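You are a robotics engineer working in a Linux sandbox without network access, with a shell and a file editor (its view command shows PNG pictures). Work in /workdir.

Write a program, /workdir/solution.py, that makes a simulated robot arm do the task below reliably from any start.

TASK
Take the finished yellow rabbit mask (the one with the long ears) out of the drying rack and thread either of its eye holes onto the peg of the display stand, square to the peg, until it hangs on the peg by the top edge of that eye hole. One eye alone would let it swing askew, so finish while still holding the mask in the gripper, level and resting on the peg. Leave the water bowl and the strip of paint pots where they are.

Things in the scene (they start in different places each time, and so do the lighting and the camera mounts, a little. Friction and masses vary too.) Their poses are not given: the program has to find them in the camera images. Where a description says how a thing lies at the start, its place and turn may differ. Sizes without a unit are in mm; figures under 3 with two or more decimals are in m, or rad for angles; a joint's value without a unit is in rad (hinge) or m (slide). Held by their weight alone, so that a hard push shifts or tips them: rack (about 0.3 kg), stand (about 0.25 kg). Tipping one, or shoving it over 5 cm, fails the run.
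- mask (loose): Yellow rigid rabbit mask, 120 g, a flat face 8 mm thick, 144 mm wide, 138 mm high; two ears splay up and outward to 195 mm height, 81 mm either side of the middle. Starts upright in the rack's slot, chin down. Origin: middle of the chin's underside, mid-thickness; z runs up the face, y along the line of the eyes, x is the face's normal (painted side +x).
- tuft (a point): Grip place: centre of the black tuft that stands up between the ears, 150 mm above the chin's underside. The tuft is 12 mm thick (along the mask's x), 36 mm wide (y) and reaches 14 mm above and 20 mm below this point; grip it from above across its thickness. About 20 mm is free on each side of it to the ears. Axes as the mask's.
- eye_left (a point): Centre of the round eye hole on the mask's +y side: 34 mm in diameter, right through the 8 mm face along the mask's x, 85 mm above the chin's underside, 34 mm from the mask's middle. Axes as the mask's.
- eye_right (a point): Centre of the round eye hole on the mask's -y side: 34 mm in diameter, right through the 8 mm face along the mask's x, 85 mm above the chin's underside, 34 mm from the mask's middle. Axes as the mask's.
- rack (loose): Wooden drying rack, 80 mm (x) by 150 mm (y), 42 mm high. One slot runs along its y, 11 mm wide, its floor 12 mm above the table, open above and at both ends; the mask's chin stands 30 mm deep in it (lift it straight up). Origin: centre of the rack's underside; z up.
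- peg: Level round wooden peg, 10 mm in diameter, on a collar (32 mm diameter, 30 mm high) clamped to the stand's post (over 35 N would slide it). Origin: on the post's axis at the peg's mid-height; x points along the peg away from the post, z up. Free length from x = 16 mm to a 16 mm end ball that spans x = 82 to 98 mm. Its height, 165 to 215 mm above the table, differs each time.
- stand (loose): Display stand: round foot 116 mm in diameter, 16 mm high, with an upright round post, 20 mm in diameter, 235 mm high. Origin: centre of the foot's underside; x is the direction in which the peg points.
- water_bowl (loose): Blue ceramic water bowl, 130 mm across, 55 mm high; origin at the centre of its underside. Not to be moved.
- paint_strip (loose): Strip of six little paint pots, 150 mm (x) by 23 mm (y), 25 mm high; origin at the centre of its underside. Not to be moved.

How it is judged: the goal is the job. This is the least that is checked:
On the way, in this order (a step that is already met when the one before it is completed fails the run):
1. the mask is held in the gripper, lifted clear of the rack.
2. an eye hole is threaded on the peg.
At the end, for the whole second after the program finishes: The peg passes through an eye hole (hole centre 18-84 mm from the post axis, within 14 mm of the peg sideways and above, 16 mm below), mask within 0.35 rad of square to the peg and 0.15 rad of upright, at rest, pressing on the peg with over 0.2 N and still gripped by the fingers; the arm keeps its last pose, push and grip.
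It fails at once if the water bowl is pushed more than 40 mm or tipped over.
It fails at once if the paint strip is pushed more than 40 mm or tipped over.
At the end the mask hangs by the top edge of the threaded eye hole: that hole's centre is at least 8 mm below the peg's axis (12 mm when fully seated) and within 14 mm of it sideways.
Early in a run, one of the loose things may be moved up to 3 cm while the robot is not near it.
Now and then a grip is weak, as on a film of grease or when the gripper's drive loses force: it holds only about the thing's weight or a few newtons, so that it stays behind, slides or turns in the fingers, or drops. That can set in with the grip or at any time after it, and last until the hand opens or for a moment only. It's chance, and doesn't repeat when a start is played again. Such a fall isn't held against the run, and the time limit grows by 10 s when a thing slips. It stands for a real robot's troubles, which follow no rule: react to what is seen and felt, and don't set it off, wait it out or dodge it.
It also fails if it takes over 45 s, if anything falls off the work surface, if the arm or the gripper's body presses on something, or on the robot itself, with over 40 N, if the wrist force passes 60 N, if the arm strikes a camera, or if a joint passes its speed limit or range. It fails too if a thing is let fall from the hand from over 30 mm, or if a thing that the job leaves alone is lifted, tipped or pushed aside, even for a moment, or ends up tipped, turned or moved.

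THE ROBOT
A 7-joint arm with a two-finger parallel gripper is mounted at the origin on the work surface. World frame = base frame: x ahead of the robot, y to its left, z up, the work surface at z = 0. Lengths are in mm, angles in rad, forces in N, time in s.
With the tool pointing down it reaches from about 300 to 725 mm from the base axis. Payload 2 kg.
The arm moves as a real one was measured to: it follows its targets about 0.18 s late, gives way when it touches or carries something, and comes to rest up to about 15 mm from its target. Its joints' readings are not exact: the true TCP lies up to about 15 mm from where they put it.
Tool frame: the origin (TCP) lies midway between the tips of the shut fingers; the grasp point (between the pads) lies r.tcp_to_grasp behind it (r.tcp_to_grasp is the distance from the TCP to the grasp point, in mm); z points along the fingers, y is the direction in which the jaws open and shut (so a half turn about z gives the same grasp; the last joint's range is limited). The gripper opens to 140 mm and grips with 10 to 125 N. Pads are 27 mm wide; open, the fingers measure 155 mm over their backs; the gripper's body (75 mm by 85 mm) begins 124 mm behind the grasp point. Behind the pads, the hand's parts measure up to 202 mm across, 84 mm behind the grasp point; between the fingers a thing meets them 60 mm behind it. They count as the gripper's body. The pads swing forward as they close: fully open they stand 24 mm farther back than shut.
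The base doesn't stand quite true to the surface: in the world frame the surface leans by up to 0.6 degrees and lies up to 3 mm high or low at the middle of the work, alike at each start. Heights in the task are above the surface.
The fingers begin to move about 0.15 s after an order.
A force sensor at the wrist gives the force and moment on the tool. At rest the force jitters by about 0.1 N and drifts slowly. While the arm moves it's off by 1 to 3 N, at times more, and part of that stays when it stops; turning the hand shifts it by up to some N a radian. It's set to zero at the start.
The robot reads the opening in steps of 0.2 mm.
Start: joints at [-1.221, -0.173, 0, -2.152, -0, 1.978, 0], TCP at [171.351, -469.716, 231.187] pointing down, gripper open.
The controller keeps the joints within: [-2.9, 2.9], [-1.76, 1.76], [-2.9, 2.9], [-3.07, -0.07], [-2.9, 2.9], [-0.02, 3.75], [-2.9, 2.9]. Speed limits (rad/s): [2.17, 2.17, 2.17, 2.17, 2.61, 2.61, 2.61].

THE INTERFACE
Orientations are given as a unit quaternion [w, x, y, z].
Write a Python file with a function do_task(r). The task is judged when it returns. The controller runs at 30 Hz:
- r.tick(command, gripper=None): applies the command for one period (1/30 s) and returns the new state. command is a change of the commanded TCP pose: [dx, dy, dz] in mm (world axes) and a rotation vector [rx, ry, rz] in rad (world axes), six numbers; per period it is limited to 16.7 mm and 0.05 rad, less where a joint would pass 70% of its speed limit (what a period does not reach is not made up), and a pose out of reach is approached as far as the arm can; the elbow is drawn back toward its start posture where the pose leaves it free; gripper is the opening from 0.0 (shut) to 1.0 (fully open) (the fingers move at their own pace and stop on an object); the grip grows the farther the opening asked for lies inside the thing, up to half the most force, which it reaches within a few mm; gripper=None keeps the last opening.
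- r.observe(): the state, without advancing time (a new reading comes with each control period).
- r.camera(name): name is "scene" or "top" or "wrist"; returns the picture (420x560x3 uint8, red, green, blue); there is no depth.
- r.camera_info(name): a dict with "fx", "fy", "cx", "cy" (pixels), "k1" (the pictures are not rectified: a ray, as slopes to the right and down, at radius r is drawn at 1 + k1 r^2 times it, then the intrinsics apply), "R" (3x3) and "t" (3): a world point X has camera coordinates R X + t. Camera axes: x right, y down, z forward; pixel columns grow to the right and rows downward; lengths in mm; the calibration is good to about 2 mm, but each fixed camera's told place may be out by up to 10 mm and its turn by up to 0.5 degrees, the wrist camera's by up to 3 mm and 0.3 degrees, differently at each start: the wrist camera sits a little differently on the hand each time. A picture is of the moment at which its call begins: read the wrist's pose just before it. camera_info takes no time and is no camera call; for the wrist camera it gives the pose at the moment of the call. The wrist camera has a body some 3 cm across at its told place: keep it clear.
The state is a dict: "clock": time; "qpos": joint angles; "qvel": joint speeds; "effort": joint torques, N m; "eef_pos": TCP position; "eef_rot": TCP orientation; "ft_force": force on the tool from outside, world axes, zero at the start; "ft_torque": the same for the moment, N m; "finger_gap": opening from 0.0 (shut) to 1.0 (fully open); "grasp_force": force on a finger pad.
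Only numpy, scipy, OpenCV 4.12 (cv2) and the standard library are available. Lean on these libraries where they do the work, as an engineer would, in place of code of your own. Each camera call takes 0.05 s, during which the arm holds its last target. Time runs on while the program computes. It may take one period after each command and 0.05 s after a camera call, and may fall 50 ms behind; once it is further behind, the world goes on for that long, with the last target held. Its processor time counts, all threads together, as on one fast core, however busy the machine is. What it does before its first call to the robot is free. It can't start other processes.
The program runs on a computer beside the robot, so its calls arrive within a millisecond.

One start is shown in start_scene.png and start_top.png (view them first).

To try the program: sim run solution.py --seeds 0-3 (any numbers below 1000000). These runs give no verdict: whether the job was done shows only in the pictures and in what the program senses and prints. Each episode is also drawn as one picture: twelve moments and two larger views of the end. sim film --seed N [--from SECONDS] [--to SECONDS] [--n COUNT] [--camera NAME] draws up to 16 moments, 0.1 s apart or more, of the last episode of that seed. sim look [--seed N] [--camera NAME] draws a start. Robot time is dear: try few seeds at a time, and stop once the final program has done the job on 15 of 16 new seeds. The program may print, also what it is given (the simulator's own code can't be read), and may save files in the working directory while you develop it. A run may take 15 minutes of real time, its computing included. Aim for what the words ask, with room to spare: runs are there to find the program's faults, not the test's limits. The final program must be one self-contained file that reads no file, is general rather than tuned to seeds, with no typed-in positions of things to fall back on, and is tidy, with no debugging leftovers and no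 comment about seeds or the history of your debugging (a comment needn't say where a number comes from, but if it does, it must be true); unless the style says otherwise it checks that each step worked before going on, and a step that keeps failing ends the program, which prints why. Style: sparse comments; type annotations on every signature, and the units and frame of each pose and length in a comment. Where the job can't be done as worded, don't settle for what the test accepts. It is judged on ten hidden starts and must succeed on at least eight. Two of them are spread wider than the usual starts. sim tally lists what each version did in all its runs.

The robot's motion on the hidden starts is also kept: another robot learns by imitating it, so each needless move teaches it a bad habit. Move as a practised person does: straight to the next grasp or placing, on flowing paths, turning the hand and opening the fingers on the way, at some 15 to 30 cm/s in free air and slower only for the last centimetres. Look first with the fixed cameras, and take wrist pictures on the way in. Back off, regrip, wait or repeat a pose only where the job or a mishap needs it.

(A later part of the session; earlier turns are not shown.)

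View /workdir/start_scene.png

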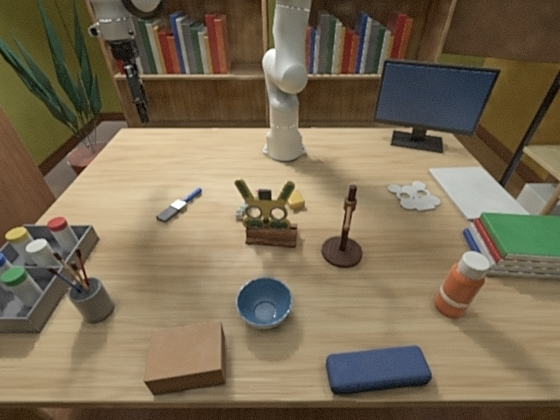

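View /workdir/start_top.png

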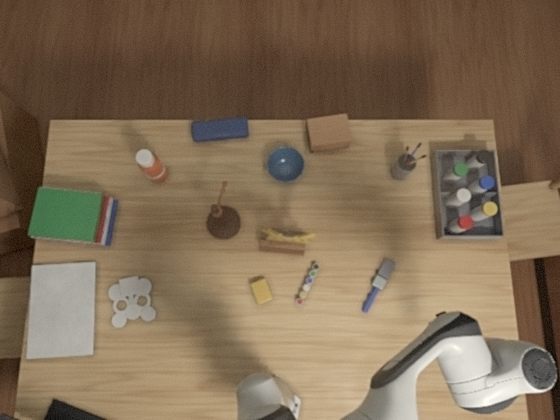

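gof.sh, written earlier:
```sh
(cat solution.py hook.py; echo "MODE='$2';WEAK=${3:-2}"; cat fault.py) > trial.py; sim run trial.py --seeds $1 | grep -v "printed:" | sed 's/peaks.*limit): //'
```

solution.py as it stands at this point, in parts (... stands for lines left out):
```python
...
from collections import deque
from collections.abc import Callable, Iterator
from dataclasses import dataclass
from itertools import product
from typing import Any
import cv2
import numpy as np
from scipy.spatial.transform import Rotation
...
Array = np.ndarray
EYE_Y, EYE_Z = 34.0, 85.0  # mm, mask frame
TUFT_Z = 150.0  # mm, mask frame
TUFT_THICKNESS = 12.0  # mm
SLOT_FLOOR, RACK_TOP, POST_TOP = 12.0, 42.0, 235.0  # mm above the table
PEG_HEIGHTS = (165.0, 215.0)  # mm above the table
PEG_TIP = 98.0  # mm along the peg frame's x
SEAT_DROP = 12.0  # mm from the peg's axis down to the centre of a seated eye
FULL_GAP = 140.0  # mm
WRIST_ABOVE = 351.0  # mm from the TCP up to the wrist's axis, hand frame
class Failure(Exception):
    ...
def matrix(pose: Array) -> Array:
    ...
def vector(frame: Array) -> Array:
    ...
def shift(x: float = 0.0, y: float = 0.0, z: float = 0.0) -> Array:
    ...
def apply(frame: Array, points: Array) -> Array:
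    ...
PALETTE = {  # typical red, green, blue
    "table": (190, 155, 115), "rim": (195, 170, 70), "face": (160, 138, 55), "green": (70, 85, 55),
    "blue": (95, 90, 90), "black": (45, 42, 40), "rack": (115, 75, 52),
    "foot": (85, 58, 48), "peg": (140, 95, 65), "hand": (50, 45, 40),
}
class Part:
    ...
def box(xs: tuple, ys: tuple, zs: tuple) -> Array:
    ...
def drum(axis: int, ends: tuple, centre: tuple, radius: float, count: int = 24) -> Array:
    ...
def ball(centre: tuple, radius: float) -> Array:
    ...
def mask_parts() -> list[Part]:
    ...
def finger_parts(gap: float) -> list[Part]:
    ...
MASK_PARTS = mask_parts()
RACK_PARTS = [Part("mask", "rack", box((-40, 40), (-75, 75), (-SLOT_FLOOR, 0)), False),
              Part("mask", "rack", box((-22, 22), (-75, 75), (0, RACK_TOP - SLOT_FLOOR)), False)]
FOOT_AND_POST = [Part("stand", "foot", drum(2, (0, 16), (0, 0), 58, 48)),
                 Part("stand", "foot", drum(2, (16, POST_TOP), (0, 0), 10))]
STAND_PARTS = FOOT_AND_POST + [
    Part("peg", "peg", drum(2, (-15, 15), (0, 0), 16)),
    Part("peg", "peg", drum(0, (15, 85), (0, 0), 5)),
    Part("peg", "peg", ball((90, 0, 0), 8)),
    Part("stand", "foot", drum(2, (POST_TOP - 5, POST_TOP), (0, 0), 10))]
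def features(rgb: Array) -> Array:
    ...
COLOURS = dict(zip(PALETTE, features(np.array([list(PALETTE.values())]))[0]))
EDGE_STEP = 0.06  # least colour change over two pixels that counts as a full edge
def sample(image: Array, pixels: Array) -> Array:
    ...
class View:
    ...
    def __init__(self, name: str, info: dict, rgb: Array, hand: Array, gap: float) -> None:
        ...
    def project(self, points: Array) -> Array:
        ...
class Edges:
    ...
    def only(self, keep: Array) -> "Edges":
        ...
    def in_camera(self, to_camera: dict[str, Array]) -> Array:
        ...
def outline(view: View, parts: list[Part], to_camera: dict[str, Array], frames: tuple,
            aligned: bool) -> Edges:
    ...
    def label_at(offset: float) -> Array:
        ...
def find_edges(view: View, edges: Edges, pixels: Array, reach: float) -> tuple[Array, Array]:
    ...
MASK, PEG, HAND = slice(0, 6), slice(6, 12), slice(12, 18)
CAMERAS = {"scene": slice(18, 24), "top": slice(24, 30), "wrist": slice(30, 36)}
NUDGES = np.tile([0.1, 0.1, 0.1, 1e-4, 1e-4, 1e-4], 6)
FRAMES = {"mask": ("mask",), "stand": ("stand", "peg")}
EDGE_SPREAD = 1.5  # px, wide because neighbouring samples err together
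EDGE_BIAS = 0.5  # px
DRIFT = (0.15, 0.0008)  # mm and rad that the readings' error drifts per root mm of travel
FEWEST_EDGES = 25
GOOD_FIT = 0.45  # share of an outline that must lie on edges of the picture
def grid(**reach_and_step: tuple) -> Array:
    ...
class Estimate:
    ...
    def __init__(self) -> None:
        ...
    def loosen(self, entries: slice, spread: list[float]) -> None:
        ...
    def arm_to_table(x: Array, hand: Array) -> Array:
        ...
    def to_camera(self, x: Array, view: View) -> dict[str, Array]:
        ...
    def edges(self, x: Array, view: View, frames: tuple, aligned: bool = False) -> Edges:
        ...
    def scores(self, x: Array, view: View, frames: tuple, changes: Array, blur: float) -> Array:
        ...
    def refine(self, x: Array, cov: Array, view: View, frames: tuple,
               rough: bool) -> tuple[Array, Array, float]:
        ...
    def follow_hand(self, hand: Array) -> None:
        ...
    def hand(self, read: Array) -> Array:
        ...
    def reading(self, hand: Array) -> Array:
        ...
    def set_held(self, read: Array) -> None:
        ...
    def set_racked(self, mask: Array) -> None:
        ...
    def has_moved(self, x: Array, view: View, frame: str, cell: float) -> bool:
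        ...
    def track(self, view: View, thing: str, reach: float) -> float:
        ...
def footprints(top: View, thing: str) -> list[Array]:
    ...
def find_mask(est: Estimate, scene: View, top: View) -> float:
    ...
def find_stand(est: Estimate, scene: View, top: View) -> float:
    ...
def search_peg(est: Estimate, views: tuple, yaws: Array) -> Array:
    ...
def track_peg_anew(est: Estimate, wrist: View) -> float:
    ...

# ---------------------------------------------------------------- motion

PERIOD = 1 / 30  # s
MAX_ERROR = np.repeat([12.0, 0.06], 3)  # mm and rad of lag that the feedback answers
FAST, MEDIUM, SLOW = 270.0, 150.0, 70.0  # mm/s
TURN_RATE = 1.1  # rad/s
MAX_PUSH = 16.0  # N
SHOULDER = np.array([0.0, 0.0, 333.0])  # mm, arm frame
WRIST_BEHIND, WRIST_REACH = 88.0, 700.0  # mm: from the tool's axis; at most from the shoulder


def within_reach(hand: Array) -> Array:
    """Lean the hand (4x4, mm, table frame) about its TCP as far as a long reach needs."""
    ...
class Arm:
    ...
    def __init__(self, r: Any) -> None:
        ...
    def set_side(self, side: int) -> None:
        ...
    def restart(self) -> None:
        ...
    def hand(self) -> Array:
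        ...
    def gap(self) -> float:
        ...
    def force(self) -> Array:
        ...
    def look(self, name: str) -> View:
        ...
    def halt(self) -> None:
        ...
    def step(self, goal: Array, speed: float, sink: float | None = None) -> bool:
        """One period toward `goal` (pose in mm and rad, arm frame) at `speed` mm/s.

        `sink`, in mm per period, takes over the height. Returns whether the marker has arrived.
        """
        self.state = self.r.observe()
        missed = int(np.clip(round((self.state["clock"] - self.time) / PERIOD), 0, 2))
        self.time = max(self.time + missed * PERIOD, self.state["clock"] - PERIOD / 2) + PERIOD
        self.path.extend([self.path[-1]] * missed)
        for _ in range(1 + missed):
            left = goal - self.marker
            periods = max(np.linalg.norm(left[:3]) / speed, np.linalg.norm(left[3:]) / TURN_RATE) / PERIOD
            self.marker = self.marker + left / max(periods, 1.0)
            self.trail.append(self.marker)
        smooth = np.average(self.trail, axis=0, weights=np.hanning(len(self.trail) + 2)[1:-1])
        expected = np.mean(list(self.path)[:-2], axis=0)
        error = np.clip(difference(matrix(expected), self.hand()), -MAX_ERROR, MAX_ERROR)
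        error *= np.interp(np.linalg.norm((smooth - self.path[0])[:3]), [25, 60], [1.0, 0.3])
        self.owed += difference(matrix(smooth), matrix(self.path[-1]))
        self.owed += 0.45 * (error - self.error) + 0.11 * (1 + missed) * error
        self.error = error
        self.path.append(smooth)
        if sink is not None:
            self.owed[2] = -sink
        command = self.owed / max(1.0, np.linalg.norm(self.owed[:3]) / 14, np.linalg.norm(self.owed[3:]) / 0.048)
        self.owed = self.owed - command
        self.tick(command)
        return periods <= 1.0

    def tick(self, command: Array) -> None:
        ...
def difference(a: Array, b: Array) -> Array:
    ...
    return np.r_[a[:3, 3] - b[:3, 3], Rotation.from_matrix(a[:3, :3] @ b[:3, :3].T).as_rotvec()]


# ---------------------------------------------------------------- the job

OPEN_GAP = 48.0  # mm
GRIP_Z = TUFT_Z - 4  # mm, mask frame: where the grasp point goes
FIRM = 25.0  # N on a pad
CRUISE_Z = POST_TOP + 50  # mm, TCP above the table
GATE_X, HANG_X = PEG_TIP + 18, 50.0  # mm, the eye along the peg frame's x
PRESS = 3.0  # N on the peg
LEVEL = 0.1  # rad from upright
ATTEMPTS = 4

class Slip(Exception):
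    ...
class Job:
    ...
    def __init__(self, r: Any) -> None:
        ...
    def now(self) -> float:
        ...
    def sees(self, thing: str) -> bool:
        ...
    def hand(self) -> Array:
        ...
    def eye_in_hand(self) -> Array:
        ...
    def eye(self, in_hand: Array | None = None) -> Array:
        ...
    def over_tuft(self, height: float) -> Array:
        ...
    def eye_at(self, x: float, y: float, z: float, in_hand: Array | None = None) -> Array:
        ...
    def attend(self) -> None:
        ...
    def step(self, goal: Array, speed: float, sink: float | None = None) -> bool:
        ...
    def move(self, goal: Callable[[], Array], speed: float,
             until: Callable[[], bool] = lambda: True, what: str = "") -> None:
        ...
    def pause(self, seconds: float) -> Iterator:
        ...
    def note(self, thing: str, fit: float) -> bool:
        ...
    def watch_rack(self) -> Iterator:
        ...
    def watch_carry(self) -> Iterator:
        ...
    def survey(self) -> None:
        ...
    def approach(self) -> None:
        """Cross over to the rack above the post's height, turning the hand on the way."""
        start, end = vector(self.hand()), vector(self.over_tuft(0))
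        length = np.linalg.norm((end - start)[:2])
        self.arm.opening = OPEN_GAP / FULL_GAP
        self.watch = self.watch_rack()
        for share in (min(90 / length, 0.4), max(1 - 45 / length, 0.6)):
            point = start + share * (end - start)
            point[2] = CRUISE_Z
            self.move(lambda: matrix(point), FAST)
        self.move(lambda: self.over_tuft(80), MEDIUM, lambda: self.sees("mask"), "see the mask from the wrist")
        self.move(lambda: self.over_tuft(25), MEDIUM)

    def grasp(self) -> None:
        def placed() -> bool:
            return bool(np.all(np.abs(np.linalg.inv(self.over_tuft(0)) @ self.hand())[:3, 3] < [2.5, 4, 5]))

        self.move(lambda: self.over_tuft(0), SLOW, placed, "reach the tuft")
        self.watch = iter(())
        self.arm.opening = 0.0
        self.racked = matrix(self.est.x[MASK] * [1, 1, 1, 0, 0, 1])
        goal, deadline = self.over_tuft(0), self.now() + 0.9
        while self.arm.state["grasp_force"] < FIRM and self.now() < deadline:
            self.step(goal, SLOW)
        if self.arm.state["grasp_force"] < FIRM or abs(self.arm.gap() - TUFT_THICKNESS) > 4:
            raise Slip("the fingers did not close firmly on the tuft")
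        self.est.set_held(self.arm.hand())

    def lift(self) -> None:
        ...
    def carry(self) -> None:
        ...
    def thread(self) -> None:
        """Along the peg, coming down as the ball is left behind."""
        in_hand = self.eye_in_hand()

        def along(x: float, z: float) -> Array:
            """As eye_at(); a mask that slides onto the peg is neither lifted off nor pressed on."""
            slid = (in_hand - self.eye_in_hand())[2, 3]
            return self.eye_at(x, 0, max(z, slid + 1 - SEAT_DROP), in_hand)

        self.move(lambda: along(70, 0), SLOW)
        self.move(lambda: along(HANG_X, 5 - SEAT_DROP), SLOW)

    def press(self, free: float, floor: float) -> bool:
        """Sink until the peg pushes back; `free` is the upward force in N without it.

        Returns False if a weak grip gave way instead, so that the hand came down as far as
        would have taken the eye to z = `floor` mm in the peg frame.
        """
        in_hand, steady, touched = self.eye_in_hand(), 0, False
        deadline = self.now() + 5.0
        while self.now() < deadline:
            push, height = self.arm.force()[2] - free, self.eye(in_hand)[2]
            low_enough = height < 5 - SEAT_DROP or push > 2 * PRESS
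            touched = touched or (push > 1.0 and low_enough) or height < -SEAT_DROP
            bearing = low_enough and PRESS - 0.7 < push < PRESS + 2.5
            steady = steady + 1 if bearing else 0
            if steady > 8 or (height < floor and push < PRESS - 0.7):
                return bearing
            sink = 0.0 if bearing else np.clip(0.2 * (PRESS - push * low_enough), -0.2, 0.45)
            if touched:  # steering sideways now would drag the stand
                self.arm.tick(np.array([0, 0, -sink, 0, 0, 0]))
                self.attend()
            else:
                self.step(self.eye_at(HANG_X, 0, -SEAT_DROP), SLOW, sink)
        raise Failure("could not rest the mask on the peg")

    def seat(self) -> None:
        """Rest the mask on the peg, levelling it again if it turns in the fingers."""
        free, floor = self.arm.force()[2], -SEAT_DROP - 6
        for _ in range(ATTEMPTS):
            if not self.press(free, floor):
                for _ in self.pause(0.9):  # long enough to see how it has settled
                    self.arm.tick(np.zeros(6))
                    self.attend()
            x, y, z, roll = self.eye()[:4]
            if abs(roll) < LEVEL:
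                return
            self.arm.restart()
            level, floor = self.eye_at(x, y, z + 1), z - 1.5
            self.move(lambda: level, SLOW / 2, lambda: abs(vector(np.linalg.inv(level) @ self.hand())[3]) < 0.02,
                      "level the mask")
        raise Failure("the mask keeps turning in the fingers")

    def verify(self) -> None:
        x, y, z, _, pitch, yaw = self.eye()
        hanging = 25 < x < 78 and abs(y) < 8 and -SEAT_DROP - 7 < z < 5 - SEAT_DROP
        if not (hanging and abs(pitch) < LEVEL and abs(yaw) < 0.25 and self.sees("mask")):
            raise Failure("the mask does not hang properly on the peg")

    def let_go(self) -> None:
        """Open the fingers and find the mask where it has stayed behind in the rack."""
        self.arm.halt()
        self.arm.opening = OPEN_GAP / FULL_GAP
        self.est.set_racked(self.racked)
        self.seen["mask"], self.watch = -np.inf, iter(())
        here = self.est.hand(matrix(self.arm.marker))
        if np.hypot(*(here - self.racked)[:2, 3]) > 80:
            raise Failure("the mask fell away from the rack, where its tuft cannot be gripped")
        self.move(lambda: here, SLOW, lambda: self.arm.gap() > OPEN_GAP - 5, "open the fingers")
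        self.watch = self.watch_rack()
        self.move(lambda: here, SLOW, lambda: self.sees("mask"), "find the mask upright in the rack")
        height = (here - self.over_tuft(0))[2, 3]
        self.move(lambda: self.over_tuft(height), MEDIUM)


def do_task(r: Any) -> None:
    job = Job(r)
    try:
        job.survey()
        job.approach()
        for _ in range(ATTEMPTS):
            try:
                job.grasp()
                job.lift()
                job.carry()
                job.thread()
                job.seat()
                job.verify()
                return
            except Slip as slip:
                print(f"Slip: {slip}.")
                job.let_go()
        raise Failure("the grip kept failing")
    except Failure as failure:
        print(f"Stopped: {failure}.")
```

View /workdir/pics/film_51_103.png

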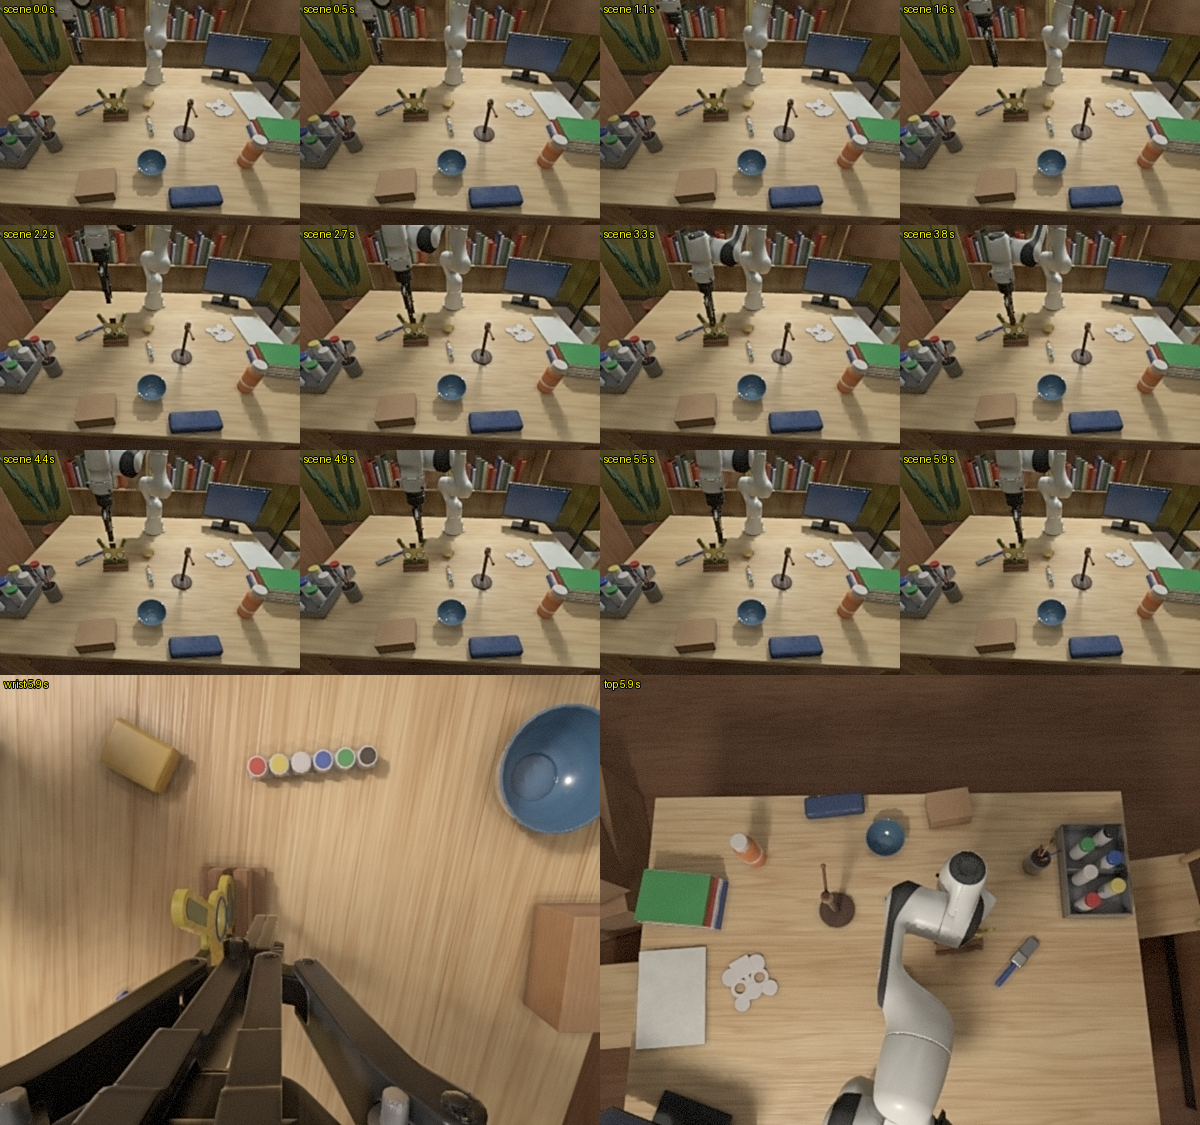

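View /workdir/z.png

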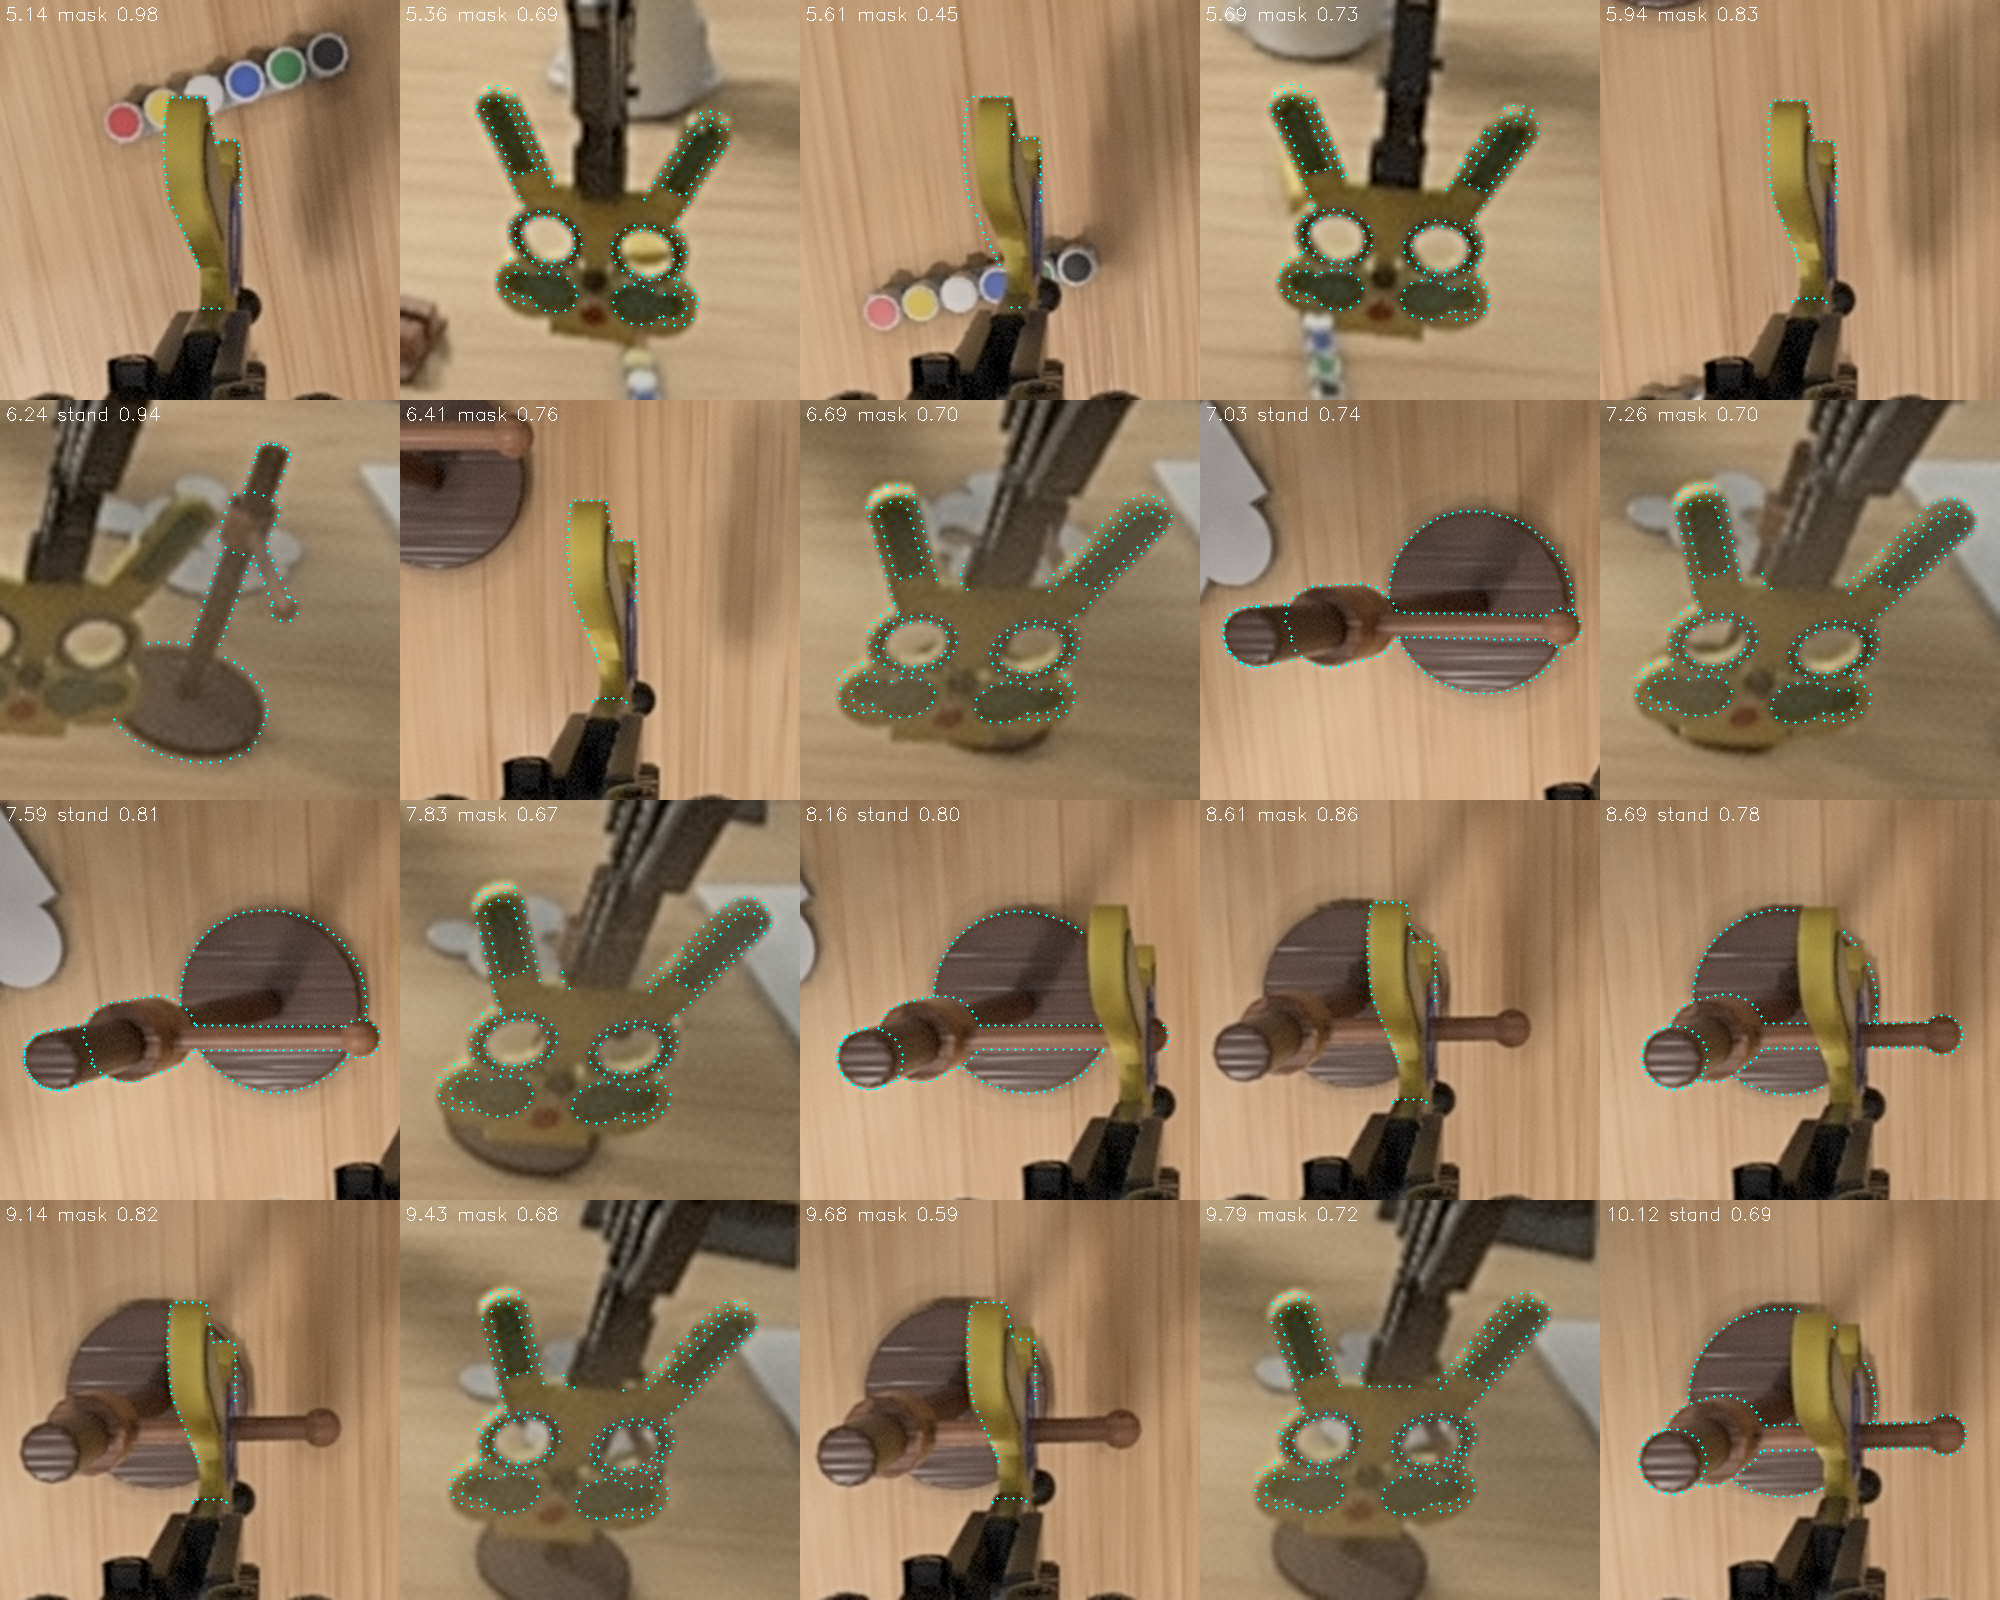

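```bash
cd /workdir; python3 - <<'E'
s=open('solution.py').read()
def cut(a,b,new):
    global s
    i=s.index(a);j=s.index(b,i) if b else len(s);s=s[:i]+new+s[j:]
def rep(a,b):
    global s
    assert a in s,a
    s=s.replace(a,b)
cut('    def let_go','def do_task','''    def let_go(self) -> None:
        """Open the fingers and go back over the mask, if it has stayed behind in the rack."""
        self.arm.halt()
        self.arm.opening = OPEN_GAP / FULL_GAP
        self.est.set_racked(self.racked)
        self.seen["mask"], self.watch = -np.inf, iter(())
        here = self.est.hand(matrix(self.arm.marker))
        self.move(lambda: here, SLOW, lambda: self.arm.gap() > OPEN_GAP - 5, "open the fingers")
        if all(self.est.track(self.arm.look(name), "mask", 30) < GOOD_FIT for name in ("scene", "wrist")):
            raise Failure("the mask fell outside the rack, where its tuft cannot be gripped")
        self.watch = self.watch_rack()
        away = (here - self.over_tuft(0))[:3, 3]
        height = away[2] if np.hypot(*away[:2]) < 20 else max(away[2], OVER_EARS)
        self.move(lambda: shift(z=height - away[2]) @ here, MEDIUM)
        self.move(lambda: self.over_tuft(height), MEDIUM, lambda: self.sees("mask"), "see the mask again")


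''')
rep('''        self.move(lambda: self.over_tuft(80), MEDIUM, lambda: self.sees("mask"), "see the mask from the wrist")
        self.move(lambda: self.over_tuft(25), MEDIUM)

    def grasp(self) -> None:
''','''        self.move(lambda: self.over_tuft(OVER_EARS), MEDIUM, lambda: self.sees("mask"),
                  "see the mask from the wrist")

    def grasp(self) -> None:
        """Down between the ears and close on the tuft."""
''')
rep('''        self.move(lambda: self.over_tuft(0), SLOW, placed''','''        if (self.hand() - self.over_tuft(0))[2, 3] > 25:
            self.move(lambda: self.over_tuft(25), MEDIUM)
        self.move(lambda: self.over_tuft(0), SLOW, placed''')
rep("FIRM = 25.0","OVER_EARS = 82.0  # mm above the grip at which the fingertips clear the ears\nFIRM = 25.0")
rep('''        self.move(lambda: along(HANG_X, 5 - SEAT_DROP), SLOW)
''','''        self.move(lambda: along(HANG_X, 4.5 - SEAT_DROP), SLOW, lambda: self.eye()[0] < HANG_X + 7,
                  "slide the mask along the peg")
''')
cut('    def press','    def seat','''    def press(self, free: float, floor: float) -> bool:
        """Sink until the peg pushes back; `free` is the upward force in N without it.

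        A grip that gives way is pressed only lightly. Returns False if nothing was felt although
        the hand came down as far as would have taken the eye to z = `floor` mm in the peg frame.
        """
        in_hand, steady, touched = self.eye_in_hand(), 0, False
        loaded_at = -np.inf  # mm, the eye's height in the peg frame when the push set in
        deadline = self.now() + 5.0
        while self.now() < deadline:
            push, height = self.arm.force()[2] - free, self.eye(in_hand)[2]
            if height > 5 - SEAT_DROP and push < 2 * PRESS:
                push = 0.0  # too high for contact: the sensor's error
            loaded_at = max(loaded_at, height) if push > 1.2 else -np.inf
            touched = touched or push > 1.0 or height < -SEAT_DROP
            bearing = height < loaded_at - 1.5 or PRESS - 0.7 < push < PRESS + 2.5
            steady = steady + 1 if bearing else 0
            if steady > 8 or (height < floor and not bearing):
                return bearing
            sink = 0.0 if bearing else np.clip(0.2 * (PRESS - push), -0.2, 0.45)
            if touched:  # steering sideways now would drag the stand
                self.arm.tick(np.array([0, 0, -sink, 0, 0, 0]))
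                self.attend()
            else:
                self.step(self.eye_at(HANG_X, 0, -SEAT_DROP), SLOW, sink)
        raise Failure("could not rest the mask on the peg")

''')
rep('''            self.move(lambda: level, SLOW / 2, lambda: abs(vector(np.linalg.inv(level) @ self.hand())[3]) < 0.02,
                      "level the mask")''','''            self.move(lambda: level, SLOW / 2,
                      lambda: np.linalg.norm(difference(level, self.hand())[3:]) < 0.025, "level the mask")''')
rep('''        command = self.owed / max(1.0, np.linalg.norm(self.owed[:3]) / 14, np.linalg.norm(self.owed[3:]) / 0.048)
''','''        command = self.owed / max(1.0, *np.linalg.norm(self.owed.reshape(2, 3), axis=1) / MAX_STEP)
''')
rep("MAX_PUSH = ","MAX_STEP = (14.0, 0.048)  # mm and rad per period\nMAX_PUSH = ")
open('solution.py','w').write(s)
E
sed -i 's/if H:$/if H and "seat" in dict(_L["marks"]):/' hook.py
sh gof.sh 103 behind; sh gof.sh 106 weak 1.1; sh gof.sh 104 slide3
```

```text
seed 103: ran (15.16 s, 0.57 s of it while the program computed)
  {'wrist_N': 3.3, 'joint_speed': 0.49}
    Slip: the mask left the fingers.
    log 26 side 1 [('survey', 0.0), ('approach', 0.05), ('grasp', 2.51), ('lift', 3.89), ('carry', 4.39), ("Slip('the mask left the fingers')", 4.94), ('let_go', 4.94), ('grasp', 5.96), ('lift', 7.42), ('carry', 7.92), ('thread', 11.22), ('seat', 12.54), ('verify', 13.81)]
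    eye [ 46.51  -0.56 -10.28   0.    -0.01  -0.  ] slide [1.92 7.37 1.19] minG 0 ballmiss [1.1  3.88] dF 3.0 peg [544.32 169.56 213.57   0.14]
    low 4.6:sm22 4.9:wm19 6.2:wm54
seed 103 drawn, picture: /workdir/pics/film_54_103.png
1 run
seed 106: ran (11.76 s, 0.56 s of it while the program computed)
  {'wrist_N': 3.04, 'joint_speed': 0.46}
    log 27 side 1 [('survey', 0.0), ('approach', 0.05), ('grasp', 2.76), ('lift', 4.17), ('carry', 4.67), ('thread', 7.36), ('seat', 8.64), ('verify', 10.46)]
    eye [ 49.47   0.38 -12.55   0.05  -0.    -0.  ] slide [1.26 1.68 3.03] minG 1 ballmiss [1.52 1.26] dF 2.0 peg [587.46 189.36 174.09  -0.24]
    low 3.1:wm53 3.4:wm45
seed 106 drawn, picture: /workdir/pics/film_55_106.png
1 run
seed 104: ran (8.67 s, 0.29 s of it while the program computed)
  {'wrist_N': 3.42, 'joint_speed': 0.59}
    Slip: the mask left the fingers.
    Stopped: the mask fell outside the rack, where its tuft cannot be gripped.
    log 28 side -1 [('survey', 0.0), ('approach', 0.05), ('grasp', 3.61), ('lift', 5.11), ('carry', 5.61), ("Slip('the mask left the fingers')", 6.94), ('let_go', 6.94), ("Failure('the mask fell outside the rack, where its tuft cannot be gripped')", 7.33)]
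    low 7.3:sm13 7.3:wm0
seed 104 drawn, picture: /workdir/pics/film_56_104.png
1 run
```

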